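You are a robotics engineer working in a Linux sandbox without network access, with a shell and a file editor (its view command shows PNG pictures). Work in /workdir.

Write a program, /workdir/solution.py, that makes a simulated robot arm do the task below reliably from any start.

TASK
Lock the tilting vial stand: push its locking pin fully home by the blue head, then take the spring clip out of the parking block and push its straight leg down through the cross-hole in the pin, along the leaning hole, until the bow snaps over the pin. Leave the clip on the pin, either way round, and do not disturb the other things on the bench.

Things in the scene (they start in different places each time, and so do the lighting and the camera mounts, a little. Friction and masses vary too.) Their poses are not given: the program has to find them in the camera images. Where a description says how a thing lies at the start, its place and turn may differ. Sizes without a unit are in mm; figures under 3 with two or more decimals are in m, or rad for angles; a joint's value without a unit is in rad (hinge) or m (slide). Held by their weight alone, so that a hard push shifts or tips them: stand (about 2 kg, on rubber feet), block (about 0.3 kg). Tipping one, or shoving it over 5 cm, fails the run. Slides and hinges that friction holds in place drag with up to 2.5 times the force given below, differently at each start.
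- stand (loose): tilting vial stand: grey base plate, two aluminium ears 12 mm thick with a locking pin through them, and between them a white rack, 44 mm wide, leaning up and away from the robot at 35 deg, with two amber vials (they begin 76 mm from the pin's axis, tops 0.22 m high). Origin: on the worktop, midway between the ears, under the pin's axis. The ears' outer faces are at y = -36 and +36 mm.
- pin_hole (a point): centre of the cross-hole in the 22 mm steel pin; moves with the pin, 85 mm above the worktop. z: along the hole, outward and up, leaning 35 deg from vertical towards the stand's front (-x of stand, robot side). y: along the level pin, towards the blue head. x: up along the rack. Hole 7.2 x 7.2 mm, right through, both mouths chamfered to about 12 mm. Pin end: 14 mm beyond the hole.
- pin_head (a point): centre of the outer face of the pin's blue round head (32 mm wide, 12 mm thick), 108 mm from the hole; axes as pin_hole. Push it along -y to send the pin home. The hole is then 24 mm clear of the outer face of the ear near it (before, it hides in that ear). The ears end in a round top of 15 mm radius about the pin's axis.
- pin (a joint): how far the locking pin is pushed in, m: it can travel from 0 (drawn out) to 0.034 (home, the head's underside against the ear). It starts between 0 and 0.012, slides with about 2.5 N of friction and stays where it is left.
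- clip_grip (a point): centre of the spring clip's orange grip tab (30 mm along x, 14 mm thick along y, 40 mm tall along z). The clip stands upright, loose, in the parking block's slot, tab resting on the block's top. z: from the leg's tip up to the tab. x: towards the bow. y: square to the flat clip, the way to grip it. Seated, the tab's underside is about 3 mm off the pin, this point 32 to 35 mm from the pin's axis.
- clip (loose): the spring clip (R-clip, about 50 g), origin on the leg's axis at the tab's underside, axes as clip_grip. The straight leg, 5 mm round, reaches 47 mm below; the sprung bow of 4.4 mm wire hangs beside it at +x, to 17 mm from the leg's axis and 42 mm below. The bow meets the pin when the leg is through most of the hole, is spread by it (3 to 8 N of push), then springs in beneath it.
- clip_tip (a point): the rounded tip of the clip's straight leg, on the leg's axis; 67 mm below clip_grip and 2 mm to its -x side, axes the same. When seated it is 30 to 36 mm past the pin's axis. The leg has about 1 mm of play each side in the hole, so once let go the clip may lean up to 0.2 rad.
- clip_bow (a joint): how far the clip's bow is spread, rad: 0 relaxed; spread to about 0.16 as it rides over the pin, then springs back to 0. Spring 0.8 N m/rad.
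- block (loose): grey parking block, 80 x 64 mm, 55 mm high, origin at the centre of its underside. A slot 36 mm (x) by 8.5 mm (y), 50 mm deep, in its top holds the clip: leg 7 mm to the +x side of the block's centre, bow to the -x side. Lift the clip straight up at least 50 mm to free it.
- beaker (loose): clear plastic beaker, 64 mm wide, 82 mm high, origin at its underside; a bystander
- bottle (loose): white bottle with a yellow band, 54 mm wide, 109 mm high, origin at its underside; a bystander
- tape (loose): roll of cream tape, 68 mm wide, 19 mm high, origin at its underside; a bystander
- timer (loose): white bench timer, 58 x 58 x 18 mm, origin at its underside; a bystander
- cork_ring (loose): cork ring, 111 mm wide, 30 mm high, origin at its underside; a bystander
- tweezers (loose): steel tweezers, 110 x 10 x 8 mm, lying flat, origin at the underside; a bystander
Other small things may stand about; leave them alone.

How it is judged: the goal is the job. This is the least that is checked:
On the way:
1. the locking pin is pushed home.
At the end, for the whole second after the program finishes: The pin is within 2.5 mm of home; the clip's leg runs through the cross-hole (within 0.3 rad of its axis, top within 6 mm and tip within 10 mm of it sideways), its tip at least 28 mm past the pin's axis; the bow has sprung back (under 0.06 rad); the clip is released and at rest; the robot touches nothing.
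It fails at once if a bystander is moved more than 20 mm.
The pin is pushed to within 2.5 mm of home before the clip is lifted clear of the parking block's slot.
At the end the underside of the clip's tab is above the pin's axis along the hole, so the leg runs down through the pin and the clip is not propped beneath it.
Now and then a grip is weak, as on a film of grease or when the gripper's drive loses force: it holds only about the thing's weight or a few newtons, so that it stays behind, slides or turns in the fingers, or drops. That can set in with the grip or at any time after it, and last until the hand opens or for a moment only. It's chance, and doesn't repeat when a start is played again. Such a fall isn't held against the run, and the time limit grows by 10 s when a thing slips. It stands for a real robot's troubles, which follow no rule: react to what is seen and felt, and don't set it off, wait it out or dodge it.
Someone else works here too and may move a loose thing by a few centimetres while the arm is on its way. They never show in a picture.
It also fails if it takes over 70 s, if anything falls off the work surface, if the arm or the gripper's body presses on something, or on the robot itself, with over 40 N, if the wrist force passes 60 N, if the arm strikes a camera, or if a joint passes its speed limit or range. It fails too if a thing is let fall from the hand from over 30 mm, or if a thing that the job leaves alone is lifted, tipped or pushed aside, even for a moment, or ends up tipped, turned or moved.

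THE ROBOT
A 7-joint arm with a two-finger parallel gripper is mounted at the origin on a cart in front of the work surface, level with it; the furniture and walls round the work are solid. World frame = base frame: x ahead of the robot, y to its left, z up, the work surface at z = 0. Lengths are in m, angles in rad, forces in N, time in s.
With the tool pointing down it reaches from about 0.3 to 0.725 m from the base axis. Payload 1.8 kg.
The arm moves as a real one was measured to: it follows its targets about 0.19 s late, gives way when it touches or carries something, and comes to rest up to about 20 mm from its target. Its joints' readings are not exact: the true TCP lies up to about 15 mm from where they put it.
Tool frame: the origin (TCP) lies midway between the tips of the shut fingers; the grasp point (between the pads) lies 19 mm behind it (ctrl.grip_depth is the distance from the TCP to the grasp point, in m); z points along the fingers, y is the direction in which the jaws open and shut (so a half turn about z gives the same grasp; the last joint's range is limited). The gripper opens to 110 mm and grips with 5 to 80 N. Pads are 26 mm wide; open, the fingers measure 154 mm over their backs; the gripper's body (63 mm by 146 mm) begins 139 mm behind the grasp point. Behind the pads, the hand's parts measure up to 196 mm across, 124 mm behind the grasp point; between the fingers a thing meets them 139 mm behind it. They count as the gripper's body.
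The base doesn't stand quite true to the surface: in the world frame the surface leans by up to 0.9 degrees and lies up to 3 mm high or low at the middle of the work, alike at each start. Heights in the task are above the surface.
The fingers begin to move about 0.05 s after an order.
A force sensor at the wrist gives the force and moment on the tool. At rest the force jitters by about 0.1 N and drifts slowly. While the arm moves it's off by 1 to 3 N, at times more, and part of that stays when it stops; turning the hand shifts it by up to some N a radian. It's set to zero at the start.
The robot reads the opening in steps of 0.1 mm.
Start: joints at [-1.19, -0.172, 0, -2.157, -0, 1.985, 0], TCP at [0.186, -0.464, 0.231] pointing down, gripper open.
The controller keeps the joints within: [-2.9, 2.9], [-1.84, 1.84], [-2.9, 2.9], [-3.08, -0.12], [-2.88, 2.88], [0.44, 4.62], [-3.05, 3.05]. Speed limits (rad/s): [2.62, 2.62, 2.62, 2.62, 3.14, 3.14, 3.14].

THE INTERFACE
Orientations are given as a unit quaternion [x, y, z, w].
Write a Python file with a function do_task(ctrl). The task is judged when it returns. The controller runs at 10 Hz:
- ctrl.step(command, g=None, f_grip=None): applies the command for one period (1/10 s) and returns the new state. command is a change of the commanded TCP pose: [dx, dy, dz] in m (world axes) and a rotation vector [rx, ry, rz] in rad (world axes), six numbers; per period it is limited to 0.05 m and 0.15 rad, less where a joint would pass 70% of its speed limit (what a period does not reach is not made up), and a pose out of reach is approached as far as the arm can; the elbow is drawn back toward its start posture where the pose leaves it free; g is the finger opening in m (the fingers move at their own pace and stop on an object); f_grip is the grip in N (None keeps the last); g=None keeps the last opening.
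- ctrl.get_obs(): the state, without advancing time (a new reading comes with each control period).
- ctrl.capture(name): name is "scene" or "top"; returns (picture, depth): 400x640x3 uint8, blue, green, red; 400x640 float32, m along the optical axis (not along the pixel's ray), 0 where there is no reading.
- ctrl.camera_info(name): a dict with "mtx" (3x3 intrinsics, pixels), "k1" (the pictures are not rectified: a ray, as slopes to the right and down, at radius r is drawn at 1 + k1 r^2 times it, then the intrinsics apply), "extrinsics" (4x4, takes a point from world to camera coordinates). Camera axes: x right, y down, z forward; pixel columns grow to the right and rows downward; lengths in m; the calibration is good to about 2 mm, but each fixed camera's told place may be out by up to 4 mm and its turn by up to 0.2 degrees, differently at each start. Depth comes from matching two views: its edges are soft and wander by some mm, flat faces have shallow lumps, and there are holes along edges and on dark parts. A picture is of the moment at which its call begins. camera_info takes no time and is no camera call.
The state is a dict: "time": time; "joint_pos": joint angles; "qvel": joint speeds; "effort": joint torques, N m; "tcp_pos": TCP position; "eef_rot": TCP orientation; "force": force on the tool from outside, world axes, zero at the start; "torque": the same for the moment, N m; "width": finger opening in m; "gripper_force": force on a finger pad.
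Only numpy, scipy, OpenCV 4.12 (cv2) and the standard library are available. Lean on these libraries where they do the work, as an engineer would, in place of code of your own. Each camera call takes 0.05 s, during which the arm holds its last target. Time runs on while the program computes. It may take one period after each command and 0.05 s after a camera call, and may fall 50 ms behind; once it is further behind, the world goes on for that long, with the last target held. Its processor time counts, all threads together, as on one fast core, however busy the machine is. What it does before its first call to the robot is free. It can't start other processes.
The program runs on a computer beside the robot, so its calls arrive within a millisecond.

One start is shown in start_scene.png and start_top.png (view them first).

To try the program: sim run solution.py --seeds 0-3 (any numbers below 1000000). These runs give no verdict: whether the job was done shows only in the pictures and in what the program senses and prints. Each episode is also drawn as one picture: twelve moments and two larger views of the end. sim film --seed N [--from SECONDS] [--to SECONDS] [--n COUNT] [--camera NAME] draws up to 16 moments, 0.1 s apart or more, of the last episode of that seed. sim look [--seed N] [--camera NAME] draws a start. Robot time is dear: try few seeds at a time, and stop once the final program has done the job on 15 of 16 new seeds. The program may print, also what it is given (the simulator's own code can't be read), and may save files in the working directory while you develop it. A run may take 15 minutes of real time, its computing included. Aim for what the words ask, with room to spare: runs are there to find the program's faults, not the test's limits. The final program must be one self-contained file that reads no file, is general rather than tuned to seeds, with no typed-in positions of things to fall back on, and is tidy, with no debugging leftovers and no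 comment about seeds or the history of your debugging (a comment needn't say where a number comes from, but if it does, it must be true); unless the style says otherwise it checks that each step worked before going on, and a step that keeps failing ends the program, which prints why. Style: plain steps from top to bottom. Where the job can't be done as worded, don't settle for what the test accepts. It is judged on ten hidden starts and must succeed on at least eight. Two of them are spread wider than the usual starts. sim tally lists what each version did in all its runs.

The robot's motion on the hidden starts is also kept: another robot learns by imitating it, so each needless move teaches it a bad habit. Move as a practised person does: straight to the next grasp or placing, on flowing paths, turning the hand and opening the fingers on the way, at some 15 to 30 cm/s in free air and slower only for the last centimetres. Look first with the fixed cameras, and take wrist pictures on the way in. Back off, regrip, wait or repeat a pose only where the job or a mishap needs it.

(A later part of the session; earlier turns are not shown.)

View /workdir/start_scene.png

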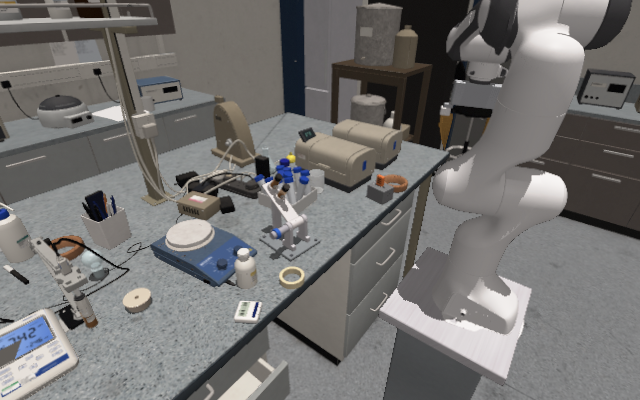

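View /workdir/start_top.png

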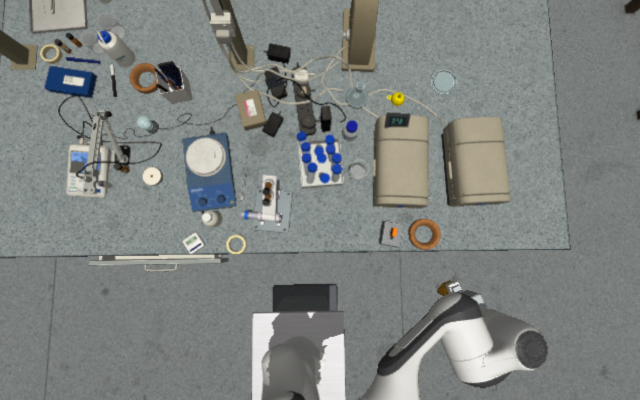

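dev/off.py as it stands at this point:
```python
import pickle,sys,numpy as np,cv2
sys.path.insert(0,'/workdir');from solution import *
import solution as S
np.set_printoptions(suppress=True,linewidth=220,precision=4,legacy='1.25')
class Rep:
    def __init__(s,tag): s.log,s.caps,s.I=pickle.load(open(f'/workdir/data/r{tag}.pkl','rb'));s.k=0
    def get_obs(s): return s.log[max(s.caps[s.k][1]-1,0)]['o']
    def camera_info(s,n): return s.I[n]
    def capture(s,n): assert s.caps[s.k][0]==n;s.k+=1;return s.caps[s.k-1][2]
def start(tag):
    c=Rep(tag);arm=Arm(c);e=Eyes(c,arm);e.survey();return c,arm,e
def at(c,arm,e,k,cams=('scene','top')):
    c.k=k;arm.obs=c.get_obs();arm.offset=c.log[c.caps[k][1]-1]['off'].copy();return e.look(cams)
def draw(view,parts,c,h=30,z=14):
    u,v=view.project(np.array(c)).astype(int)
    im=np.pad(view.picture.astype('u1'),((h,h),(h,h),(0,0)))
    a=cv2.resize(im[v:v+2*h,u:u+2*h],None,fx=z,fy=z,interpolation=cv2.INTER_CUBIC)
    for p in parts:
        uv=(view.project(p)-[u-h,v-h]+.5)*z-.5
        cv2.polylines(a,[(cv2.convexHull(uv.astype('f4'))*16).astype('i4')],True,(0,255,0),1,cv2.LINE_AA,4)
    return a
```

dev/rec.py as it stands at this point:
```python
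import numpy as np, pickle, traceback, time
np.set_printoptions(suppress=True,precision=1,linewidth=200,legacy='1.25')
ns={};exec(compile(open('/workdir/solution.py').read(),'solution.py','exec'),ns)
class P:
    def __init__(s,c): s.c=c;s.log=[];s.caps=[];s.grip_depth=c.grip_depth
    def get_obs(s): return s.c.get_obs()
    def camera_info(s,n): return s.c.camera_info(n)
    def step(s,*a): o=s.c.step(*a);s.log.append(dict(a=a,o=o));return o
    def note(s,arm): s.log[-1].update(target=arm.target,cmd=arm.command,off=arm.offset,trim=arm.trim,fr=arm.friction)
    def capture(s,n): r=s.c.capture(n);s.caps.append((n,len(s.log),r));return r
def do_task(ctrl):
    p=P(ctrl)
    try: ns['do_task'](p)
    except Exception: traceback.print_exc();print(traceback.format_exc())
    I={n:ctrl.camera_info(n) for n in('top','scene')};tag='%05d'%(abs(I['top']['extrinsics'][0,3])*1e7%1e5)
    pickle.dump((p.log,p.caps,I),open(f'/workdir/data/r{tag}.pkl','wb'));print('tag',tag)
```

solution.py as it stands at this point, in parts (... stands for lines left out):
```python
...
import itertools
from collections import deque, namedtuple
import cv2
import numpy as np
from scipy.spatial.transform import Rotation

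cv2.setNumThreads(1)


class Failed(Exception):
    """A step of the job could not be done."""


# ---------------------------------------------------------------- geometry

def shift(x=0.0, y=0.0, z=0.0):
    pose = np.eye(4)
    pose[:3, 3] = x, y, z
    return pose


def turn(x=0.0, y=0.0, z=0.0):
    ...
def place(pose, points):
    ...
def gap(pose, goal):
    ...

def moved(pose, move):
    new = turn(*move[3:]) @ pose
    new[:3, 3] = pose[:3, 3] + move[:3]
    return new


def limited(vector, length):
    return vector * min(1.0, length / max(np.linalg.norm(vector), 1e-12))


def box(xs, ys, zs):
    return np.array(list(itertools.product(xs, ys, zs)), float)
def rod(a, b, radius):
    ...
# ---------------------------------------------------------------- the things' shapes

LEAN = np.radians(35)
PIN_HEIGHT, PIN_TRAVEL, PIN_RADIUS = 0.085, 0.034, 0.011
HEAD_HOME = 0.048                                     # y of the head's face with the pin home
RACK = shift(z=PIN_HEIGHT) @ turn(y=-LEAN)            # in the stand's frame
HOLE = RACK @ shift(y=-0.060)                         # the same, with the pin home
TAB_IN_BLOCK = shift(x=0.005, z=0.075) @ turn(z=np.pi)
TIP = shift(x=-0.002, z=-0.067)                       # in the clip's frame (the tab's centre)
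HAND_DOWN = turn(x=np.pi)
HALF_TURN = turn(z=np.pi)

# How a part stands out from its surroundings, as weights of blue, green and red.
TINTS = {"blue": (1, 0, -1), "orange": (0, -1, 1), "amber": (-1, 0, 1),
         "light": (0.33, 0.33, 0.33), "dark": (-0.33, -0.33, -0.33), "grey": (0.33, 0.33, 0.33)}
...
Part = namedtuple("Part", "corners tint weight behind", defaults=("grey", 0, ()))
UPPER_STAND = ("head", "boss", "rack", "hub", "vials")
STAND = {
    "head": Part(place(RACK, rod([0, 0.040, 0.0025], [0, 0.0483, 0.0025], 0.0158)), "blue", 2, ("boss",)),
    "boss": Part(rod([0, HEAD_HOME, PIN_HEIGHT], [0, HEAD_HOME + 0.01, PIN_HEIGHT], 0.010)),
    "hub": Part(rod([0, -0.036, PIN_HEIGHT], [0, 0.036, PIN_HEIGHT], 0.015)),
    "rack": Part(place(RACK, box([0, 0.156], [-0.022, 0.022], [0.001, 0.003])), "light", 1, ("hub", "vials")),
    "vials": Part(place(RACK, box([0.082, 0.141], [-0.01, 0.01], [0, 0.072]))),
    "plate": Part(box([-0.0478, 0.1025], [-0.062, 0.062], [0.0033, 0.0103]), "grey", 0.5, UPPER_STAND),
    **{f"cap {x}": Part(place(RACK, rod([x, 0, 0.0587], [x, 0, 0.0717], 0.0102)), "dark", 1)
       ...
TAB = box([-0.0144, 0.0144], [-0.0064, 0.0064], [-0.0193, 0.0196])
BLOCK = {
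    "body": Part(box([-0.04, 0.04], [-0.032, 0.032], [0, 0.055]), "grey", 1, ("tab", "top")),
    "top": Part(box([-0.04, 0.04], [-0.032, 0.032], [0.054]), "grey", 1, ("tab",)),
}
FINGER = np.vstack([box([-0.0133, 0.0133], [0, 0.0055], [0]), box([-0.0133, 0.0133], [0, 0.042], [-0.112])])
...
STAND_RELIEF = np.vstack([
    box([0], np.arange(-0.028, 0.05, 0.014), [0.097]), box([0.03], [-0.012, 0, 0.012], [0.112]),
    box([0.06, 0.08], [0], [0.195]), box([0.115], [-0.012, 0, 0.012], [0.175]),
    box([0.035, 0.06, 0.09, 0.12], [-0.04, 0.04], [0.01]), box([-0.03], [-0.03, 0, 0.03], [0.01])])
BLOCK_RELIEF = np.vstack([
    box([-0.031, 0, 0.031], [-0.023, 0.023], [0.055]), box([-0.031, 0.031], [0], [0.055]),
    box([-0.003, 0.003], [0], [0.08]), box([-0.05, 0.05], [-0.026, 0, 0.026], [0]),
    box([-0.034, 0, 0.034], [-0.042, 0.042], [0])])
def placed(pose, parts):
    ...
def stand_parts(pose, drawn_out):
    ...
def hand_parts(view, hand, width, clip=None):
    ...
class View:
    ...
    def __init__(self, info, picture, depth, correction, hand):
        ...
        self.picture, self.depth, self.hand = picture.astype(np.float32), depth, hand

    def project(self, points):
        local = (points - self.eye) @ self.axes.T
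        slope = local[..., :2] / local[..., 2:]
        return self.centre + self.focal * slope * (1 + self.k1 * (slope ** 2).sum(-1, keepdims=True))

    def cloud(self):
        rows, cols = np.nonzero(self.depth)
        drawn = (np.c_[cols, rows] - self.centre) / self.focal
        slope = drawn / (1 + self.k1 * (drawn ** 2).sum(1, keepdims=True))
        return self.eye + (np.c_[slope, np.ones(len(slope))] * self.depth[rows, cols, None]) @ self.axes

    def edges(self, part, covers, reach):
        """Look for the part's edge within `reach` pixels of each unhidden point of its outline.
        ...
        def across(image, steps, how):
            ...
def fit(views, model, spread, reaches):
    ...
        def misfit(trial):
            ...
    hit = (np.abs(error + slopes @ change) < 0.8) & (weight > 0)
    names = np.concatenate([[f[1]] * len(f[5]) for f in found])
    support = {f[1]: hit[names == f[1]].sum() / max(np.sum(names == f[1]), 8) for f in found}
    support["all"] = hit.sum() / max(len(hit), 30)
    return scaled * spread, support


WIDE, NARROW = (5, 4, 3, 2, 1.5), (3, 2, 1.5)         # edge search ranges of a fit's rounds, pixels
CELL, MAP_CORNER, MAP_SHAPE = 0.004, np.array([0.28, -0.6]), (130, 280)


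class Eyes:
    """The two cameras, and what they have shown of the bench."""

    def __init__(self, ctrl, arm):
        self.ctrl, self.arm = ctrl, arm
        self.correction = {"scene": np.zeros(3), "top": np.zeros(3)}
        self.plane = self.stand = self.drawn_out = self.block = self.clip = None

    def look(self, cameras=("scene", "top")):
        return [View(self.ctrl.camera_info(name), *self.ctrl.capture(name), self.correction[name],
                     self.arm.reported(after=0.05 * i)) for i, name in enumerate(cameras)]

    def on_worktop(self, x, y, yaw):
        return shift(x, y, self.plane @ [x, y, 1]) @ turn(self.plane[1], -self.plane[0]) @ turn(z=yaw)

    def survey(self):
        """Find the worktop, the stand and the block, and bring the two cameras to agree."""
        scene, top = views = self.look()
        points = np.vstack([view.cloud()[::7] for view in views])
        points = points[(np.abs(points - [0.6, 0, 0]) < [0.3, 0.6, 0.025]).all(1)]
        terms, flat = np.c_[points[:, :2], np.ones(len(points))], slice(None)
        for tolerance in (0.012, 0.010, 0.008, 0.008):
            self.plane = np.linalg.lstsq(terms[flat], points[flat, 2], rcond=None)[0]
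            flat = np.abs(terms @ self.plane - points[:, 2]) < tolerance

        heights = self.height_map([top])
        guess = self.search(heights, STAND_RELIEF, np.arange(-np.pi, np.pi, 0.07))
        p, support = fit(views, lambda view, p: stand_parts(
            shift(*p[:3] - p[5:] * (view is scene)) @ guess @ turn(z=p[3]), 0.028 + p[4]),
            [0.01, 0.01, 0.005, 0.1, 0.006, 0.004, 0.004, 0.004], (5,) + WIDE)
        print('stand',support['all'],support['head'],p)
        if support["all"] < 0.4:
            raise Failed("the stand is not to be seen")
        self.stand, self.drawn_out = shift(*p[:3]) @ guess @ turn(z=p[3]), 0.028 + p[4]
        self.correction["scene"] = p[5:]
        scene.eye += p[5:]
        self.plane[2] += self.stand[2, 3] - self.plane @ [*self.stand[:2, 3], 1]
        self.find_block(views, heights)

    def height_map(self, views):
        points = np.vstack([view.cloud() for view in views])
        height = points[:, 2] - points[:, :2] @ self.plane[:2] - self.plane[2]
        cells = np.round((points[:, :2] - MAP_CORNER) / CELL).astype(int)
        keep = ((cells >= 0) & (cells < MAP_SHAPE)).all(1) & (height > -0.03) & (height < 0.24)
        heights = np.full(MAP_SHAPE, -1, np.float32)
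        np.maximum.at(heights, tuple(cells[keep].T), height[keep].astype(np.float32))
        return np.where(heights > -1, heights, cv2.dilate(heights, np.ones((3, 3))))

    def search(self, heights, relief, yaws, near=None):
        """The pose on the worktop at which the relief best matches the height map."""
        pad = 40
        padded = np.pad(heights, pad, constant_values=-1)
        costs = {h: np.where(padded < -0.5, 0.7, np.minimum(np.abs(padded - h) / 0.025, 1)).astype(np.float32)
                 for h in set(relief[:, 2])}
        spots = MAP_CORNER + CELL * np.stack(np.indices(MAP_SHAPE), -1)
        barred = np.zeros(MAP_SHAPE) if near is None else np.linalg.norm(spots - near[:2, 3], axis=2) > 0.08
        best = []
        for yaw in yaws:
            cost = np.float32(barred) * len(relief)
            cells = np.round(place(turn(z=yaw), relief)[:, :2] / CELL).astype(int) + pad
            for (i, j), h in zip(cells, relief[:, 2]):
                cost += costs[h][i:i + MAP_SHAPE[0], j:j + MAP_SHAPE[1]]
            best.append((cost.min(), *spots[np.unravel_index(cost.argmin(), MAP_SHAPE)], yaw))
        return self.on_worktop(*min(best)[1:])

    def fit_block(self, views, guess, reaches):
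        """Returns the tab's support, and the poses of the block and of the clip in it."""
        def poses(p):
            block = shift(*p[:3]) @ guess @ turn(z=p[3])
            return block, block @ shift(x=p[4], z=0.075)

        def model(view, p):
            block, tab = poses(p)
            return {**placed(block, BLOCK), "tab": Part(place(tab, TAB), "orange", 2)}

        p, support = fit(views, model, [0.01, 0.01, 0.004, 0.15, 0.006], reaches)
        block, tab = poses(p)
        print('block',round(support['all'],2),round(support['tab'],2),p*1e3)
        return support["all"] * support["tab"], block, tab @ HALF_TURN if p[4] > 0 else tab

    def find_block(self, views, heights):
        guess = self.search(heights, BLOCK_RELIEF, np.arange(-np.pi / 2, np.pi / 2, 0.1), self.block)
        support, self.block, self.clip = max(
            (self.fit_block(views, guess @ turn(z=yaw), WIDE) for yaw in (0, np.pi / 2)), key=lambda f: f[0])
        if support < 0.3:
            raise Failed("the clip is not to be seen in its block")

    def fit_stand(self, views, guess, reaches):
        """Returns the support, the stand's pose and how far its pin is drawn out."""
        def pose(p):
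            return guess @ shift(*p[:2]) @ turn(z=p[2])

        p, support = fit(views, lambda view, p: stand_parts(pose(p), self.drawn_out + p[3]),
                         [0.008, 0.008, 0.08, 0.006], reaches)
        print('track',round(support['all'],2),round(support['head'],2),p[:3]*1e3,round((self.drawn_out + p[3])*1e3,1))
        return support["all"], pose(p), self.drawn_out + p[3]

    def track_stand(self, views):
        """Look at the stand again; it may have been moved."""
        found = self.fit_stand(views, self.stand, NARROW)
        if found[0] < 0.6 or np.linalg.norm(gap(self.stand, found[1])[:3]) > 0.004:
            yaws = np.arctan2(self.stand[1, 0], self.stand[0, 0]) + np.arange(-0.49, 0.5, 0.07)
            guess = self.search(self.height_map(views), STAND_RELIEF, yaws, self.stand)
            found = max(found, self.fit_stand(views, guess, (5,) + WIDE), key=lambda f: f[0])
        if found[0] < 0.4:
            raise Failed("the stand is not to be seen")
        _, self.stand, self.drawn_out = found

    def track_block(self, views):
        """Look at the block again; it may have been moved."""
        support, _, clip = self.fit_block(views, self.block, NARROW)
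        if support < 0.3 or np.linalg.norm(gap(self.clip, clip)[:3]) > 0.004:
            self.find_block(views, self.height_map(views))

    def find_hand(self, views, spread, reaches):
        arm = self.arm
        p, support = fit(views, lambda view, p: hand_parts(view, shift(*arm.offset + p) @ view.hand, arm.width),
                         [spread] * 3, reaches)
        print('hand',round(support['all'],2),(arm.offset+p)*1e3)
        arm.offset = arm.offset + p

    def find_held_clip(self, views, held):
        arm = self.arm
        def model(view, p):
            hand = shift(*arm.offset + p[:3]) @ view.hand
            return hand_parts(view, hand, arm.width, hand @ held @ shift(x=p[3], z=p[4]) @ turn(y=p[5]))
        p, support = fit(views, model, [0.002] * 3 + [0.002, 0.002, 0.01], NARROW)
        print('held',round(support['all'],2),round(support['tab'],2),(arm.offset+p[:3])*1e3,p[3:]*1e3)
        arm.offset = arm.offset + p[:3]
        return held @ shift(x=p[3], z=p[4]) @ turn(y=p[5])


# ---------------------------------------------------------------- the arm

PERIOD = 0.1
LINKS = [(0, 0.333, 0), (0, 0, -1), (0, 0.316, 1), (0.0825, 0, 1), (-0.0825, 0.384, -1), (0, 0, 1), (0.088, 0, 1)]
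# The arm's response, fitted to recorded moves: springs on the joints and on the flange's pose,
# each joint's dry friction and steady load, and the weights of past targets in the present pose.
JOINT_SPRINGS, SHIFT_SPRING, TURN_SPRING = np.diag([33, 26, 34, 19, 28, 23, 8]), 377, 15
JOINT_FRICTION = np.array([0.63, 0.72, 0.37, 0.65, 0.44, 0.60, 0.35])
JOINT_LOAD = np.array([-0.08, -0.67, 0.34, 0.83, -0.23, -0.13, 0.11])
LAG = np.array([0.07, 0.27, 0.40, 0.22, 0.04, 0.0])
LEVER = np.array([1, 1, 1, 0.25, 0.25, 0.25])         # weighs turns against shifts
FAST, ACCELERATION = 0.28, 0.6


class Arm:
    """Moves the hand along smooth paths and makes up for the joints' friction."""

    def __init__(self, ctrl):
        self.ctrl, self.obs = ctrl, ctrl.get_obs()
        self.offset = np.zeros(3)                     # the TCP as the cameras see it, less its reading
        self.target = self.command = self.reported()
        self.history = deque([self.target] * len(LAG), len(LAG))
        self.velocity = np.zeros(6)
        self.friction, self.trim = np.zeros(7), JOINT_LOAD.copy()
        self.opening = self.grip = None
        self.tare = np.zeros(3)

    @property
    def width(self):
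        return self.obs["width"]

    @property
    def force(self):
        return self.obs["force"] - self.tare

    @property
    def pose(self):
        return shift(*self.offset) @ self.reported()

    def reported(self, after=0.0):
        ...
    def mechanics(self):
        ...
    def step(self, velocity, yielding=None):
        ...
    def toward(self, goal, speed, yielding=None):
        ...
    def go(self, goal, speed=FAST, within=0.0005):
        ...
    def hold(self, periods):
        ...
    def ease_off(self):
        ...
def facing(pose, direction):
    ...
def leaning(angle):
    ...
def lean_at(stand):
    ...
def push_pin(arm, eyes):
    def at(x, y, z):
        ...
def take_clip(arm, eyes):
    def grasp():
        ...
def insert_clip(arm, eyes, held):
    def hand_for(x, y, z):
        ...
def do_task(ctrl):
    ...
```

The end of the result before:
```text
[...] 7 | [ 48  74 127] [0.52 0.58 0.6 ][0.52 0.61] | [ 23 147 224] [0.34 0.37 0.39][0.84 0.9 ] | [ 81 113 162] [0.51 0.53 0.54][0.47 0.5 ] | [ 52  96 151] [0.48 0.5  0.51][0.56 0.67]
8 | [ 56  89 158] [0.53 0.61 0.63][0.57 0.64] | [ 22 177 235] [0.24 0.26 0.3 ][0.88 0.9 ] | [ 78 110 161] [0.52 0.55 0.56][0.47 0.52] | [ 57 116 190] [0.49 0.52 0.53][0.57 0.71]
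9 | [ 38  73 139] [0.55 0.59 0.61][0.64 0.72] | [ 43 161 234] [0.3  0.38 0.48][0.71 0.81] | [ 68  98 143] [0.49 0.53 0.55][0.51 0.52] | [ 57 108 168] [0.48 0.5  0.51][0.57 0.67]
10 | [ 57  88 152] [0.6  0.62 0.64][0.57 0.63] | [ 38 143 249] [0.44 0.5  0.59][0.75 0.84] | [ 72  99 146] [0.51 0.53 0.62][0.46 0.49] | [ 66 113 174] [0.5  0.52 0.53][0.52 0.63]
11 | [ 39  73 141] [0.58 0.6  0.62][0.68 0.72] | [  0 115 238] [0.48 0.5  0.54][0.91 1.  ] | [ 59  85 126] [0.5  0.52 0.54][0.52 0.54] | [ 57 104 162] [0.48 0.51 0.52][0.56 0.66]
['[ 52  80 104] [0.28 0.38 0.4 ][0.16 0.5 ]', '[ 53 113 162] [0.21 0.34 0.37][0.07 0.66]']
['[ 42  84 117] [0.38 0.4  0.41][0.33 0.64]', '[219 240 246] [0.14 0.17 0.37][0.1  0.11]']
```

```bash
cd /workdir; python3 - <<'E'
s=open('solution.py').read()
s=s.replace('''class Failed(Exception):
    """A step of the job could not be done."""
''','''class Failed(Exception):
    """A step of the job could not be done."""


class Lost(Exception):
    """The clip is not, or no longer, in the fingers."""
''')
s=s.replace('''TAB_IN_BLOCK = shift(x=0.005, z=0.075) @ turn(z=np.pi)
''','')
s=s.replace('''WIDE, NARROW = (5,''','''def match_tab(view, poses, covers=()):
    """Of the given poses of the tab, the one that covers most orange and least else, and its score."""
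    blue, green, red = cv2.split(view.picture)
    votes = np.where((red - green > 0.47 * (red - blue + 10)) & (red - blue > 0.4 * red), 1, -1).astype(np.float32)
    for cover in covers:
        cv2.fillConvexPoly(votes, cv2.convexHull(view.project(cover.corners).round().astype(np.int32)), 0)
    points = np.einsum("nij,kj->nki", poses[:, :3, :3], TAB_SAMPLES) + poses[:, None, :3, 3]
    scores = cv2.remap(votes, view.project(points).astype(np.float32), None, cv2.INTER_LINEAR).mean(1)
    return poses[scores.argmax()], scores.max()


WIDE, NARROW = (5,''')
s=s.replace('''BLOCK = {''','''TAB_SAMPLES = box(np.linspace(-0.013, 0.013, 5), [-0.005, 0.005], np.linspace(-0.018, 0.018, 6))
# The ways the clip can slip between the pads, and sit in the hole with its leg part or all of the way in.
SLIPS = np.array([shift(x=x, z=z) @ turn(y=angle) for x, z, angle in box(
    np.arange(-0.008, 0.009, 0.004), np.arange(-0.02, 0.041, 0.004), np.arange(-0.6, 0.61, 0.15))])
SEATS = np.array([turn(y=angle) @ shift(z=z) for z in np.arange(0.03, 0.072, 0.003) for angle in (-0.2, -0.1, 0, 0.1)])
BLOCK = {''')
a=s.index('class Eyes');b=s.index('# ---------------------------------------------------------------- the arm')
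s=s[:a]+'''class Eyes:
    """The two cameras, and what they have shown of the bench."""

    def __init__(self, ctrl, arm):
        self.ctrl, self.arm = ctrl, arm
        self.correction = {"scene": np.zeros(3), "top": np.zeros(3)}
        self.plane = self.stand = self.drawn_out = self.block = self.clip = None

    def look(self, cameras=("scene", "top")):
        return [View(self.ctrl.camera_info(name), *self.ctrl.capture(name), self.correction[name],
                     self.arm.reported(after=0.05 * i)) for i, name in enumerate(cameras)]

    def on_worktop(self, x, y, yaw):
        return shift(x, y, self.plane @ [x, y, 1]) @ turn(self.plane[1], -self.plane[0]) @ turn(z=yaw)

    def survey(self):
        """Find the worktop, the stand and the block, and bring the two cameras to agree."""
        scene, top = views = self.look()
        points = np.vstack([view.cloud(every=3) for view in views])
        points = points[(np.abs(points - [0.6, 0, 0]) < [0.3, 0.6, 0.025]).all(1)]
        terms, flat = np.c_[points[:, :2], np.ones(len(points))], slice(None)
        for tolerance in (0.012, 0.010, 0.008, 0.008):
            self.plane = np.linalg.lstsq(terms[flat], points[flat, 2], rcond=None)[0]
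            flat = np.abs(terms @ self.plane - points[:, 2]) < tolerance

        guess = self.search(self.height_map([top], 0.24), STAND_RELIEF, np.arange(-np.pi / 2, np.pi / 2, 0.07))

        def model(view, p):
            return stand_parts(shift(*p[:3] - p[5:] * (view is scene)) @ guess @ turn(z=p[3]), 0.028 + p[4])

        p, support = fit(views, model, [0.01, 0.01, 0.005, 0.1, 0.006, 0.004, 0.004, 0.004], (5,) + WIDE)
        if support["all"] < 0.5:
            raise Failed("the stand is not to be seen")
        self.stand, self.drawn_out = shift(*p[:3]) @ guess @ turn(z=p[3]), 0.028 + p[4]
        self.correction["scene"] = p[5:]
        scene.eye += p[5:]
        self.plane[2] += self.stand[2, 3] - self.plane @ [*self.stand[:2, 3], 1]
        if not self.find_block(views):
            raise Failed("the clip is not to be seen in its block")

    def height_map(self, views, ceiling):
        """Heights above the worktop, up to the ceiling, on a grid; -1 where nothing is seen."""
        points = np.vstack([view.cloud() for view in views])
        height = points[:, 2] - points[:, :2] @ self.plane[:2] - self.plane[2]
        cells = np.round((points[:, :2] - MAP_CORNER) / CELL).astype(int)
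        keep = ((cells >= 0) & (cells < MAP_SHAPE)).all(1) & (height > -0.03) & (height < ceiling)
        heights = np.full(MAP_SHAPE, -1, np.float32)
        np.maximum.at(heights, tuple(cells[keep].T), height[keep].astype(np.float32))
        return np.where(heights > -1, heights, cv2.dilate(heights, np.ones((3, 3))))

    def search(self, heights, relief, yaws, near=None):
        """The pose on the worktop at which the relief best matches the height map."""
        pad = 40
        padded = np.pad(heights, pad, constant_values=-1)
        costs = {h: np.where(padded < -0.5, 0.7, np.minimum(np.abs(padded - h) / 0.025, 1)).astype(np.float32)
                 for h in set(relief[:, 2])}
        spots = MAP_CORNER + CELL * np.stack(np.indices(MAP_SHAPE), -1)
        barred = np.zeros(MAP_SHAPE) if near is None else np.linalg.norm(spots - near[:2, 3], axis=2) > 0.08
        best = []
        for yaw in yaws:
            cost = np.float32(barred) * len(relief)
            cells = np.round(place(turn(z=yaw), relief)[:, :2] / CELL).astype(int) + pad
            for (i, j), h in zip(cells, relief[:, 2]):
                cost += costs[h][i:i + MAP_SHAPE[0], j:j + MAP_SHAPE[1]]
            best.append((cost.min(), *spots[np.unravel_index(cost.argmin(), MAP_SHAPE)], yaw))
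        return self.on_worktop(*min(best)[1:])

    def fit_stand(self, views, guess, reaches):
        """Returns the support, the stand's pose and how far its pin is drawn out."""
        def pose(p):
            return guess @ shift(*p[:2]) @ turn(z=p[2])

        p, support = fit(views, lambda view, p: stand_parts(pose(p), self.drawn_out + p[3]),
                         [0.008, 0.008, 0.08, 0.006], reaches)
        return support["all"], pose(p), self.drawn_out + p[3]

    def track_stand(self, views):
        """Look at the stand again, as it may have been moved."""
        found = self.fit_stand(views, self.stand, NARROW)
        if found[0] < 0.6 or distance(self.stand, found[1]) > 0.004:
            yaws = yaw_of(self.stand) + np.arange(-0.49, 0.5, 0.07)
            guess = self.search(self.height_map(views, 0.24), STAND_RELIEF, yaws, self.stand)
            found = max(found, self.fit_stand(views, guess, (5,) + WIDE), key=lambda f: f[0])
        if found[0] < 0.45:
            raise Failed("the stand is no longer to be seen")
        _, self.stand, self.drawn_out = found

    def fit_block(self, views, guess, reaches):
        """Returns the support, and the poses of the block and of the clip in it."""
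        def poses(p):
            block = shift(*p[:3]) @ guess @ turn(z=p[3])
            return block, block @ shift(x=p[4], z=0.075)

        def model(view, p):
            block, tab = poses(p)
            return {**placed(block, BLOCK), "tab": Part(place(tab, TAB), "orange", 2)}

        p, support = fit(views, model, [0.01, 0.01, 0.003 if self.block is None else 0.0001, 0.15, 0.006], reaches)
        block, tab = poses(p)
        bow_side = HALF_TURN if p[4] > 0 else np.eye(4)     # the tab stands off centre, away from the bow
        return support["all"] * (support["tab"] > 0.7), block, tab @ bow_side

    def find_block(self, views):
        """Search for the block. True if the clip stands in it."""
        guess = self.search(self.height_map(views, 0.105), BLOCK_RELIEF, np.arange(0, np.pi, 0.1), self.block)
        if self.block is not None:
            guess[2, 3] = self.block[2, 3]
        support, block, clip = max((self.fit_block(views, guess @ turn(z=yaw), WIDE) for yaw in (0, np.pi / 2)),
                                   key=lambda f: f[0])
        if support > 0.4:
            self.block, self.clip = block, clip
        return support > 0.4

    def track_block(self, views):
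        """Look at the block again, as it may have been moved. True if the clip stands in it."""
        support, _, clip = self.fit_block(views, self.block, NARROW)
        return support > 0.4 and distance(self.clip, clip) < 0.004 or self.find_block(views)

    def find_hand(self, views, spread, reaches):
        """Measure where the fingers really are."""
        arm = self.arm
        p, support = fit(views, lambda view, p: hand_parts(view, shift(*arm.offset + p) @ view.hand, arm.width),
                         [spread] * 3, reaches)
        if support["all"] > 0.4:
            arm.offset = arm.offset + p

    def find_held_clip(self, views, held):
        """Measure the fingers and the clip between them. Returns the clip's pose in the hand."""
        arm = self.arm

        def fit_from(guess, shifts, turns):
            def model(view, p):
                hand = shift(*arm.offset + p[:3]) @ view.hand
                return hand_parts(view, hand, arm.width, hand @ guess @ shift(x=p[3], z=p[4]) @ turn(y=p[5]))

            p, support = fit(views, model, [0.002] * 3 + [shifts, shifts, turns], NARROW)
            return support["tab"], arm.offset + p[:3], guess @ shift(x=p[3], z=p[4]) @ turn(y=p[5])

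        support, offset, found = fit_from(held, 0.002, 0.01)
        if support < 0.75 or distance(held, found) > 0.003:
            hand = shift(*offset) @ views[0].hand
            match, _ = match_tab(views[0], hand @ held @ SLIPS, [hand_parts(views[0], hand, arm.width)["near"]])
            slipped = fit_from(np.linalg.inv(hand) @ match, 0.004, 0.15)
            if slipped[0] > support + 0.1:
                support, offset, found = slipped
        arm.offset = offset
        return found

    def find_clip_on_pin(self, views):
        """True if the clip sits in the pin's hole."""
        hole = self.stand @ HOLE
        fingers = hand_parts(views[0], shift(*self.arm.offset) @ views[0].hand, self.arm.width)
        guess, score = match_tab(views[0], hole @ SEATS, [fingers["near"]])

        def pose(p):
            return guess @ shift(*p[:3]) @ turn(*p[3:])

        p, support = fit(views, lambda view, p: {"tab": Part(place(pose(p), TAB), "orange", 2)},
                         [0.003, 0.003, 0.004, 0.04, 0.08, 0.04], NARROW)
        if score < 0.3 or support["tab"] < 0.5:
            return False
        self.clip = facing(pose(p), self.clip[:3, 0])
        return True


'''+s[b:]
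s=s.replace('''    def cloud(self):
        rows, cols = np.nonzero(self.depth)
''','''    def cloud(self, every=1):
        rows, cols = every * np.array(np.nonzero(self.depth[::every, ::every]))
''')
s=s.replace('''def limited(''','''def distance(a, b):
    return np.linalg.norm(a[:3, 3] - b[:3, 3])


def yaw_of(pose):
    return np.arctan2(pose[1, 0], pose[0, 0])


def facing(pose, direction):
    """The pose or its half turn about z, whichever has x nearer to the direction."""
    return pose if pose[:3, 0] @ direction > 0 else pose @ turn(z=np.pi)


def limited(''')
s=s[:s.index('# The arm\'s response')]+'''# The arm's response, fitted to recorded moves: springs on the joints and on the flange's pose, the
# torques that offset each joint's dry friction and steady load, and the weights of past targets in
# the present pose.
JOINT_SPRINGS, SHIFT_SPRING, TURN_SPRING = np.diag([30, 29, 38, 21, 30, 29, 9]), 400, 16
JOINT_FRICTION = np.array([0.60, 0.75, 0.42, 0.75, 0.52, 0.77, 0.40])
JOINT_LOAD = np.array([-0.10, -0.79, 0.48, 0.94, -0.19, -0.21, 0.09])
LAG = np.array([0.09, 0.30, 0.39, 0.19, 0.03, 0.0])
LEVER = np.array([1, 1, 1, 0.25, 0.25, 0.25])         # weighs turns against shifts
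FAST, ACCELERATION = 0.28, 0.6


class Arm:
    """Moves the hand along smooth paths and makes up for the joints' friction."""

    def __init__(self, ctrl):
        self.ctrl, self.obs = ctrl, ctrl.get_obs()
        self.offset = np.zeros(3)                     # the TCP as the cameras see it, less its reading
        self.target = self.command = self.reported()
        self.history = deque([self.target] * len(LAG), len(LAG))
        self.velocity = np.zeros(6)
        self.friction, self.trim = np.zeros(7), JOINT_LOAD
        self.opening, self.holding = None, False
        self.forces, self.bias = deque([self.obs["force"]], 3), np.zeros(3)

    @property
    def width(self):
        return self.obs["width"]

    @property
    def force(self):
        return self.obs["force"] - self.bias

    @property
    def pose(self):
        return shift(*self.offset) @ self.reported()

    def tare(self):
        self.bias = np.mean(self.forces, axis=0)

    def reported(self, after=0.0):
        pose = shift(*self.obs["tcp_pos"]) @ turn(*Rotation.from_quat(self.obs["eef_rot"]).as_rotvec())
        return moved(pose, self.mechanics()[0] @ self.obs["qvel"] * after) if after else pose

    def mechanics(self):
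        """The TCP's Jacobian and the joints' stiffness matrix."""
        frames = [np.eye(4)]
        for (a, d, twist), angle in zip(LINKS, self.obs["joint_pos"]):
            frames.append(frames[-1] @ turn(x=twist * np.pi / 2) @ shift(x=a, z=d) @ turn(z=angle))
        axes, origins = np.array(frames)[1:, :3, 2], np.array(frames)[1:, :3, 3]
        flange = np.cross(axes, place(frames[-1], [0, 0, 0.107]) - origins)
        stiffness = JOINT_SPRINGS + SHIFT_SPRING * flange @ flange.T + TURN_SPRING * axes @ axes.T
        return np.c_[np.cross(axes, self.obs["tcp_pos"] - origins), axes].T, stiffness

    def step(self, velocity, yielding=None):
        """Advance the target by one period. Along `yielding` the arm is left to act as a spring."""
        (jacobian, stiffness), now = self.mechanics(), self.reported()
        inverse = np.linalg.pinv(jacobian)
        error = LAG @ [gap(now, past) for past in self.history]
        if yielding is not None:
            error[:3] -= yielding * (error[:3] @ yielding)
        speed = np.linalg.norm(gap(self.history[-1], self.history[0]) * LEVER) / (5 * PERIOD)
        error = limited(inverse @ error, 0.008) / (1 + (speed / 0.055) ** 2)
        wanted = inverse @ velocity * PERIOD + 0.25 * error
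        self.friction = np.clip(self.friction + 0.8 * np.tanh(wanted / 0.001), -1, 1)
        self.trim = np.clip(self.trim + 0.27 * stiffness @ error, -5, 5)
        lead = np.linalg.solve(stiffness, JOINT_FRICTION * self.friction + self.trim) + 0.85 * error

        self.velocity, self.target = velocity, moved(self.target, velocity * PERIOD)
        self.history.appendleft(self.target)
        order = gap(self.command, moved(self.target, jacobian @ lead))
        order = np.r_[limited(order[:3], 0.05), limited(order[3:], 0.15)]
        self.command = moved(self.command, order)
        self.obs = self.ctrl.step(order, self.opening, 50)
        self.forces.append(self.obs["force"])
        if np.linalg.norm(self.obs["force"]) > 35:
            raise Failed("the hand has run into something")
        if self.holding and self.width < 0.007:
            raise Lost

    def toward(self, goal, speed, yielding=None):
        """One period of a straight move that brakes to end at the goal. Returns the way left."""
        way = gap(self.target, shift(*-self.offset) @ goal) * LEVER
        length = np.linalg.norm(way)
        pace = min(speed, np.sqrt(1.2 * ACCELERATION * length), 0.02 + length / 0.32)
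        velocity = self.velocity * LEVER
        velocity = velocity + limited(limited(way / PERIOD, pace) - velocity, ACCELERATION * PERIOD)
        self.step(velocity / LEVER, yielding)
        return np.linalg.norm(way - velocity * PERIOD)

    def go(self, goal, speed=FAST, within=0.0005, stop_at=np.inf):
        """Move to the goal; with a wide `within` the hand flows on into the next move.

        Returns False if the force passed `stop_at` on the way.
        """
        while self.toward(goal, speed) > within:
            if np.linalg.norm(self.force) > stop_at:
                self.ease_off()
                return False
        return True

    def hold(self, periods):
        for _ in range(periods):
            self.step(np.zeros(6))

    def ease_off(self):
        """Stop pressing: make the present pose the target."""
        self.target, self.velocity = self.reported(), np.zeros(6)
        self.history.extend([self.target] * len(LAG))

    def open(self, width):
        self.opening, self.holding = width, False


# ---------------------------------------------------------------- the job

PUSH_HOME = HEAD_HOME + 0.015       # y of the TCP, in the stand's frame, when the finger has the pin home
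GRIP_DEPTH = 0.003                  # how far the fingertips reach past the tab's centre
SEATED = 0.0375                     # the tab's centre is nearer than this to the pin's axis once the bow is over
AIMS = [(0, 0), (0.004, 0), (-0.004, 0), (0, -0.004), (0, 0.004), (0.008, 0), (-0.008, 0)]


def leaning(angle):
    """The hand pointing down, its wrist leaning back along -x."""
    return turn(y=-angle) @ HAND_DOWN


def lean_at(stand):
    """How far the wrist may lean towards the robot at the stand before the elbow folds up."""
    return np.radians(np.interp(np.linalg.norm((stand @ HOLE)[:2, 3]), [0.38, 0.47], [10, 25]))


def push_pin(arm, eyes):
    """Push the pin home with the back of the shut fingers; ends above the stand's front."""
    def at(x, y, z):
        return eyes.stand @ shift(x, y, PIN_HEIGHT + z) @ leaning(lean_at(eyes.stand))

    arm.open(0.0)
    arm.go(at(-0.05, 0, 0.08), within=0.06)
    for _ in range(3):
        arm.go(at(-0.02, PUSH_HOME + eyes.drawn_out + 0.02, 0.05), within=0.015)
        views, expected = eyes.look(), eyes.stand
        eyes.track_stand(views)
        eyes.find_hand(views, 0.008, WIDE)
        if distance(expected, eyes.stand) > 0.008:
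            arm.go(at(-0.01, PUSH_HOME + eyes.drawn_out + 0.02, 0.04), within=0.01)
        arm.tare()
        if not arm.go(at(0, PUSH_HOME + eyes.drawn_out + 0.016, -0.005), 0.15, within=0.006, stop_at=8):
            continue
        eyes.find_hand(eyes.look(), 0.003, NARROW)

        along, drag = eyes.stand[:3, 1], []
        for _ in range(60):
            left, force = (arm.pose - at(0, PUSH_HOME, 0))[:3, 3] @ along, arm.force @ along
            if 0.006 < left < eyes.drawn_out - 0.004:
                drag.append(force)
            if left < 0.006 and force > np.median(drag or [4.5]) + 2.5 or force > 10 or left < -0.006:
                break
            arm.toward(at(0, PUSH_HOME - 0.04, -0.005), 0.05 if left > 0.014 else 0.02, yielding=along)
        arm.ease_off()

        arm.go(at(-0.025, PUSH_HOME + max(left, 0) + 0.015, 0.05), within=0.03)
        arm.go(at(-0.045, -0.05, 0.065), within=0.07)
        views, before = eyes.look(), eyes.drawn_out
        eyes.drawn_out = np.clip(left, 0, before)
        eyes.track_stand(views)
        if eyes.drawn_out < 0.002:
            return views
    raise Failed("the pin will not go home")


def grip(arm, grasp, clip):
    """Come down on the tab and close on it. Returns the clip's pose in the hand."""
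    arm.tare()
    if not arm.go(grasp, 0.12, stop_at=8):
        raise Lost
    arm.hold(1)
    arm.opening = 0.0
    arm.hold(2)
    held = np.linalg.inv(arm.pose) @ clip
    arm.hold(1)
    if arm.width < 0.007 or arm.obs["gripper_force"] < 25:
        raise Lost
    arm.holding = True
    # The pads centre the tab and turn it square to them.
    pitch = np.arctan2(held[0, 2], -held[2, 2])
    return shift(x=held[0, 3], z=held[2, 3]) @ facing(HAND_DOWN @ turn(y=pitch), held[:3, 0])


def tab_grasp(eyes):
    """The hand's pose on the tab, angled so that the wrist leans as far as it may at the pin."""
    return facing(eyes.clip, [1, 0, 0]) @ leaning(lean_at(eyes.stand) - LEAN) @ shift(z=GRIP_DEPTH)


def take_from_block(arm, eyes):
    """Lift the clip out of its slot. Returns its pose in the hand."""
    arm.open(0.05)
    for _ in range(3):
        expected = eyes.clip
        arm.go(shift(z=0.05) @ tab_grasp(eyes), within=0.012)
        views = eyes.look(["scene"])
        eyes.find_hand(views, 0.004, WIDE)
        if not eyes.track_block(views):
            raise Lost
        if distance(expected, eyes.clip) < 0.008:
            break
    held = grip(arm, tab_grasp(eyes), eyes.clip)

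    start = arm.pose
    arm.go(shift(z=0.085) @ start, 0.18, within=0.035)
    found = eyes.find_held_clip(eyes.look(["scene"]), held)
    slip = place(start @ held, np.zeros(3))[2] - place(start @ found, np.zeros(3))[2]
    if slip > 0.006:
        arm.ease_off()
        arm.go(shift(z=slip) @ start, 0.08, stop_at=6)
        raise Lost
    arm.go(shift(z=0.085) @ start, 0.18, within=0.025)
    return found


def insert_clip(arm, eyes, held):
    """Carry the clip to the hole, feed its leg in and press it down as far as it goes."""
    def hand_for(x, y, z):
        """The hand's pose that has the leg along the hole and its tip at this place in the hole's frame."""
        tip = facing(eyes.stand @ HOLE @ shift(x, y, z), (arm.pose @ held)[:3, 0])
        return tip @ np.linalg.inv(held @ TIP)

    def tip_of(hand):
        return (np.linalg.inv(eyes.stand @ HOLE) @ hand @ held @ TIP)[:3, 3]

    def approach(aim, height, speed, within):
        nonlocal held
        arm.go(hand_for(*aim, height), speed, within)
        views = eyes.look()
        eyes.track_stand(views)
        held = eyes.find_held_clip(views, held)

    for _ in range(3):
        expected = eyes.stand
        approach((0, 0), 0.058, FAST, 0.012)
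        if distance(expected, eyes.stand) < 0.008:
            break
    for aim in AIMS:
        approach(aim, 0.029, 0.08, 0.004)
        for _ in range(25):
            tip = tip_of(arm.pose)
            if np.linalg.norm(tip[:2] - aim) < 0.0015 and tip[2] < 0.022:
                break
            arm.toward(hand_for(*aim, 0.014), 0.03)
        arm.tare()
        press(arm, eyes, held, aim)
        held = eyes.find_held_clip(eyes.look(), held)
        tip = tip_of(arm.pose)
        if tip[2] < -0.004 and np.linalg.norm(tip[:2]) < 0.009:
            eyes.clip = arm.pose @ held
            return
        arm.go(hand_for(*tip[:2], 0.024), 0.08, within=0.005)
    raise Failed("the clip's leg will not go into the hole")


def press(arm, eyes, held, aim):
    """Push the leg down the hole, giving way to sideways forces, until it is stopped."""
    hole, give = eyes.stand @ HOLE, np.zeros(2)
    into_hole = np.linalg.inv(hole)
    for _ in range(70):
        depth, force = (into_hole @ arm.pose @ held @ TIP)[2, 3], arm.force @ hole[:3, :3]
        at_mouth, at_seat = depth > 0.002, depth < -0.029
        if force[2] > (6 if at_mouth or at_seat else 14) or depth < -0.041 or (into_hole @ arm.pose)[2, 3] < 0.02:
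            break
        give = np.clip(give + 0.0002 * (force[:2] - np.clip(force[:2], -0.8, 0.8)), -0.004, 0.004)
        ahead = (into_hole @ shift(*arm.offset) @ arm.target @ held @ TIP)[2, 3] - 0.008
        tip = facing(hole @ shift(*aim + give, ahead), (arm.pose @ held)[:3, 0])
        arm.toward(tip @ np.linalg.inv(held @ TIP), 0.025 if at_mouth or depth < -0.022 else 0.04, hole[:3, 2])
    arm.ease_off()


def press_again(arm, eyes):
    """Take a fresh grip on a clip that is only part of the way in, and press it down."""
    arm.open(0.04)
    arm.go(tab_grasp(eyes) @ shift(z=-0.04), within=0.015)
    held = grip(arm, tab_grasp(eyes), eyes.clip)
    arm.tare()
    press(arm, eyes, held, (0, 0))


def let_go(arm):
    """Open the fingers and draw them back."""
    arm.open(0.036)
    arm.hold(2)
    arm.go(arm.pose @ shift(z=-0.065), 0.2, within=0.002)


def find_clip(arm, eyes):
    """Say where the clip is: "seated", "part way" in the hole, or in the "block"."""
    for _ in range(2):
        views = eyes.look()
        eyes.track_stand(views)
        if eyes.find_clip_on_pin(views):
            return "seated" if (np.linalg.inv(eyes.stand @ HOLE) @ eyes.clip)[2, 3] < SEATED else "part way"
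        if eyes.track_block(views):
            return "block"
        arm.go(shift(0.29, arm.pose[1, 3], 0.22) @ HAND_DOWN, within=0.01)
    raise Failed("the clip is not to be found")


def lock_stand(arm, eyes):
    eyes.survey()
    eyes.track_block(push_pin(arm, eyes))

    where = "block"
    for _ in range(5):
        try:
            if where == "part way":
                press_again(arm, eyes)
            else:
                insert_clip(arm, eyes, take_from_block(arm, eyes))
        except Lost:
            print("The clip is not in the fingers; looking for it.")
        let_go(arm)
        where = find_clip(arm, eyes)
        if where == "seated":
            break
    else:
        raise Failed("the clip keeps slipping")

    if eyes.drawn_out > 0.002:
        push_pin(arm, eyes)


def do_task(ctrl):
    arm = Arm(ctrl)
    try:
        lock_stand(arm, Eyes(ctrl, arm))
        print("Done: the pin is home and the clip is seated.")
    except Failed as reason:
        arm.holding = False
        arm.ease_off()
        arm.hold(2)
        print(f"Stopped: {reason}.")
'''
open('solution.py','w').write(s)
E
cat > dev/rec.py <<'E'
import numpy as np, pickle, traceback, sys, os
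np.set_printoptions(suppress=True,precision=1,linewidth=200,legacy='1.25')
ns={};exec(compile(open('/workdir/solution.py').read(),'solution.py','exec'),ns)
FAULT=open('/workdir/dev/fault.txt').read() if os.path.exists('/workdir/dev/fault.txt') else ''
class P:
    def __init__(s,c): s.c=c;s.log=[];s.caps=[];s.grip_depth=c.grip_depth;s.txt=[];s.stack=[];s.hook=None;s.st={}
    def get_obs(s): return s.c.get_obs()
    def camera_info(s,n): return s.c.camera_info(n)
    def step(s,*a):
        arm=sys._getframe(1).f_locals['self'];f=sys._getframe(1);s.stack=[]
        while f: s.stack.append(f.f_code.co_name);f=f.f_back
        if s.hook: a=s.hook(s,arm,a)
        o=s.c.step(*a);s.log.append(dict(a=a,o=o,target=arm.target,cmd=arm.command,off=arm.offset,trim=arm.trim,fr=arm.friction,stack=s.stack,hold=arm.holding,bias=arm.bias));return o
    def capture(s,n): r=s.c.capture(n);s.caps.append((n,len(s.log),r));return r
    def say(s,*a,loud=False):
        t='%.1f '%(s.log[-1]['o']['time'] if s.log else 0)+' '.join(map(str,a));s.txt.append(t)
        if loud: print(t)
def do_task(ctrl):
    p=P(ctrl);inv=np.linalg.inv
    if FAULT: g=dict(ns);exec(FAULT,g);p.hook=g['hook']
    def wrap(holder,name,after):
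        get=holder.get if isinstance(holder,dict) else lambda n:getattr(holder,n);f=get(name)
        def w(*a,**k): r=f(*a,**k);after(r,*a);return r
        holder.__setitem__(name,w) if isinstance(holder,dict) else setattr(holder,name,w)
    wrap(ns,'fit',lambda r,*a:p.say(sys._getframe(2).f_code.co_name,r[0]*1e3,{k:round(float(v),2) for k,v in r[1].items() if k in('all','tab','head')}))
    wrap(ns,'match_tab',lambda r,*a:p.say('match',round(float(r[1]),2)))
    E=ns['Eyes']
    wrap(E,'survey',lambda r,e:p.say('stand',e.stand[:3,3]*1e3,round(np.degrees(ns['yaw_of'](e.stand))),'out',round(e.drawn_out*1e3,1),'clip',e.clip[:3,3]*1e3,round(np.degrees(ns['yaw_of'](e.clip))),loud=True))
    def pushed(r,arm,e):
        L=[l for l in p.log if 'push_pin' in l['stack']];p.say('pushed out',round(e.drawn_out*1e3,1),'stand',e.stand[:2,3]*1e3,'Fmax',round(max((l['o']['force']-l['bias'])@e.stand[:3,1] for l in L),1),'off',arm.offset*1e3,loud=True)
    wrap(ns,'push_pin',pushed)
    wrap(ns,'grip',lambda r,arm,g,c:p.say('grip',r[:3,3]*1e3,'err',ns['gap'](g,arm.pose)[:3]*1e3,'w',round(arm.width*1e3,1),'F',arm.force,loud=True))
    def pressed(r,arm,e,held,aim):
        H=e.stand@ns['HOLE'];L=[]
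        for l in p.log[::-1]:
            if 'press' not in l['stack']: break
            o=l['o'];T=ns['shift'](*o['tcp_pos']+l['off'])@ns['turn'](*ns['Rotation'].from_quat(o['eef_rot']).as_rotvec())
            L.insert(0,np.r_[(inv(H)@T@held@ns['TIP'])[:3,3]*1e3,(o['force']-l['bias'])@H[:3,:3]])
        L=np.array(L)
        for x in L:p.say('press',x)
        m=L[L[:,2]>-3];i=np.abs(L[:,2]+22).argmin();mid=L[(L[:,2]<=-3)&(L[:,2]>-29)]
        p.say('press',aim,'mouthF',np.abs(m[:,3:]).max(0) if len(m) else '','mid',L[i],'snap',round(mid[:,5].max(),1) if len(mid) else '','end',L[-1],'held',held[:3,3]*1e3,round(np.degrees(np.arctan2(held[0,2],-held[2,2])),1),loud=True)
    wrap(ns,'press',pressed)
    wrap(ns,'find_clip',lambda r,arm,e:p.say('find',r,(inv(e.stand@ns['HOLE'])@e.clip)[:3,3]*1e3,'out',round(e.drawn_out*1e3,1),'stand',e.stand[:2,3]*1e3,'j4',round(min(l['o']['joint_pos'][3] for l in p.log),2),loud=True))
    try: ns['do_task'](p)
    except Exception: print(traceback.format_exc())
    I={n:ctrl.camera_info(n) for n in('top','scene')};tag='%05d'%(abs(I['top']['extrinsics'][0,3])*1e7%1e5)
    pickle.dump((p.log,p.caps,I),open(f'/workdir/data/r{tag}.pkl','wb'));open(f'/workdir/data/r{tag}.txt','w').write('\n'.join(p.txt)+'\n');print('tag',tag)
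E
cat > dev/o5.py <<'E'
from off import *
exec(open('dev/o3.py').read().split('def hm')[0])
import time
for k in range(12):
    c=G(k);arm=Arm(c);e=Eyes(c,arm);t=time.time();e.survey();t=time.time()-t;V=e.look();print(k,e.stand[:3,3],round(e.drawn_out*1e3,1),e.clip[:3,3],round(np.degrees(yaw_of(e.clip))),round((e.block[2,3]-e.plane@[*e.block[:2,3],1])*1e3,1),round(e.fit_block(V,e.block,NARROW)[0],2),round(t,2))
E
OMP_NUM_THREADS=1 python3 dev/o5.py && sim run dev/rec.py --seeds 2-5
```

```text
0 [ 0.563   0.1098 -0.0016] 32.4 [ 0.452  -0.2119  0.074 ] 166 -0.9 0.66 0.18
1 [0.4812 0.0864 0.003 ] 25.0 [ 0.4567 -0.2274  0.0775] -156 -1.8 0.85 0.17
2 [0.4801 0.0555 0.0006] 27.6 [ 0.4746 -0.1697  0.0748] 167 -2.3 0.92 0.16
3 [0.5281 0.1059 0.0021] 30.4 [ 0.4573 -0.1962  0.0787] 174 -0.6 0.9 0.16
4 [0.4375 0.0448 0.0029] 29.7 [ 0.5291 -0.1831  0.077 ] -143 1.9 0.86 0.17
5 [0.447  0.0083 0.004 ] 23.8 [ 0.4088 -0.2752  0.0807] 160 -0.2 0.83 0.17
6 [0.5094 0.0481 0.0053] 29.6 [ 0.483  -0.2233  0.0808] -151 -1.6 0.82 0.17
7 [0.6081 0.1108 0.0008] 28.8 [ 0.4309 -0.1298  0.0776] -151 -0.5 0.89 0.17
8 [0.4357 0.0278 0.0063] 31.8 [ 0.4446 -0.166   0.0815] -151 -1.0 0.89 0.17
9 [0.566  0.1012 0.0018] 29.8 [ 0.4464 -0.2889  0.0789] 166 -0.3 0.93 0.16
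10 [ 0.4555 -0.0043  0.0026] 26.5 [ 0.4467 -0.311   0.0778] 168 -0.1 0.85 0.17
11 [0.4487 0.0349 0.0026] 25.1 [ 0.477  -0.1485  0.0774] 173 0.1 0.87 0.16
seed 2: ran (17.28 s, 0.28 s of it while the program computed)
  peaks (forces smoothed over 0.04 s; joint_speed as a share of its limit): {'wrist_N': 11.84, 'joint_speed': 0.43}; upsets: ['stand was moved 19 mm at 2.7 s']
  printed:
    0.0 stand [480.2  55.5   0.7] -11 out 27.7 clip [ 474.6 -169.8   74.9] 166
    7.3 pushed out 0.6 stand [497.   46.8] Fmax 9.1 off [-0.2 -2.  -6.2]
    9.7 grip [-0.6  0.  -4.8] err [-0.2 -2.5 -1.8] w 11.8 F [-1.4  0.1  0. ]
    14.9 press (0, 0) mouthF [0.5 0.5 0.5] mid [ -1.5   0.  -22.5  -1.2  -0.    0.8] snap 2.0 end [ -0.7   0.2 -37.3  -1.9   0.   10. ] held [ 2.1  0.  -5.6] -10.3
    15.9 find seated [-7.4  1.5 31.5] out 0.5 stand [496.8  46.7] j4 -2.97
    Done: the pin is home and the clip is seated.
    tag 86743
seed 3: ran (18.5 s, 0.3 s of it while the program computed)
  peaks (forces smoothed over 0.04 s; joint_speed as a share of its limit): {'wrist_N': 10.98, 'joint_speed': 0.36}; upsets: ['stand was moved 25 mm at 2.4 s']
  printed:
    0.0 stand [528.1 106.    1.9] 2 out 30.2 clip [ 457.4 -196.2   78.5] 173
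    7.5 pushed out 0.9 stand [515.3 127. ] Fmax 8.5 off [-2.4 -9.  -4.2]
    10.2 grip [-0.2  0.  -4. ] err [ 0.2 -1.9 -1.1] w 11.7 F [-1.   0.8 -0.4]
    16.1 press (0, 0) mouthF [0.4 0.4 0.7] mid [ -1.9   0.6 -23.2  -0.1   0.5   0.1] snap 1.9 end [ -0.7   0.7 -37.8  -2.5   1.4  12.3] held [ 5.2 -0.  -3.6] -8.6
    17.1 find seated [-7.   1.8 31.1] out 0.8 stand [515.3 127.1] j4 -2.9
    Done: the pin is home and the clip is seated.
    tag 61596
seed 4: ran (17.56 s, 0.16 s of it while the program computed)
  peaks (forces smoothed over 0.04 s; joint_speed as a share of its limit): {'wrist_N': 13.81, 'joint_speed': 0.38}
  printed:
    0.0 stand [437.5  44.8   2.8] -11 out 29.8 clip [ 529.  -183.2   76.9] -143
    6.3 pushed out 0.6 stand [437.5  44.8] Fmax 7.4 off [-8.3 -2.2 -3.9]
    9.1 grip [-0.5  0.  -4.3] err [ 1.9 -2.5 -1.3] w 11.8 F [-1.  -0.2 -0.6]
    15.2 press (0, 0) mouthF [0.8 0.5 0.7] mid [  0.7   0.7 -21.3   0.8   1.    1.6] snap 2.9 end [  0.9   1.1 -38.1  -2.2   0.2  13.9] held [ 0.7  0.  -5.5] -17.0
    16.2 find seated [-7.1  1.4 31.2] out 0.4 stand [437.5  45. ] j4 -2.95
    Done: the pin is home and the clip is seated.
    tag 73542
seed 5: ran (16.86 s, 0.16 s of it while the program computed)
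  peaks (forces smoothed over 0.04 s; joint_speed as a share of its limit): {'wrist_N': 11.91, 'joint_speed': 0.41}
  printed:
    0.0 stand [447.1   8.2   3.9] -6 out 23.9 clip [ 408.9 -275.3   80.6] 160
    6.0 pushed out 0.1 stand [447.1   8. ] Fmax 8.1 off [-5.4 -0.8 -2.7]
    8.6 grip [-0.5  0.  -4.3] err [-0.2 -0.9 -1.4] w 11.8 F [-0.2  1.7 -1. ]
    14.5 press (0, 0) mouthF [0.6 0.5 0.3] mid [ -0.8   0.1 -22.5  -0.3   1.6   1. ] snap 1.9 end [  0.2   0.8 -38.7  -2.1  -0.5  12.1] held [ 2.2  0.  -4.5] -14.4
    15.5 find seated [-6.1  1.2 30.2] out -0.2 stand [447.1   8.2] j4 -3.0
    Done: the pin is home and the clip is seated.
    tag 74235
seed 2 drawn, picture: /workdir/pics/film_20_2.png
seed 3 drawn, picture: /workdir/pics/film_20_3.png
seed 4 drawn, picture: /workdir/pics/film_20_4.png
seed 5 drawn, picture: /workdir/pics/film_20_5.png
4 run
```

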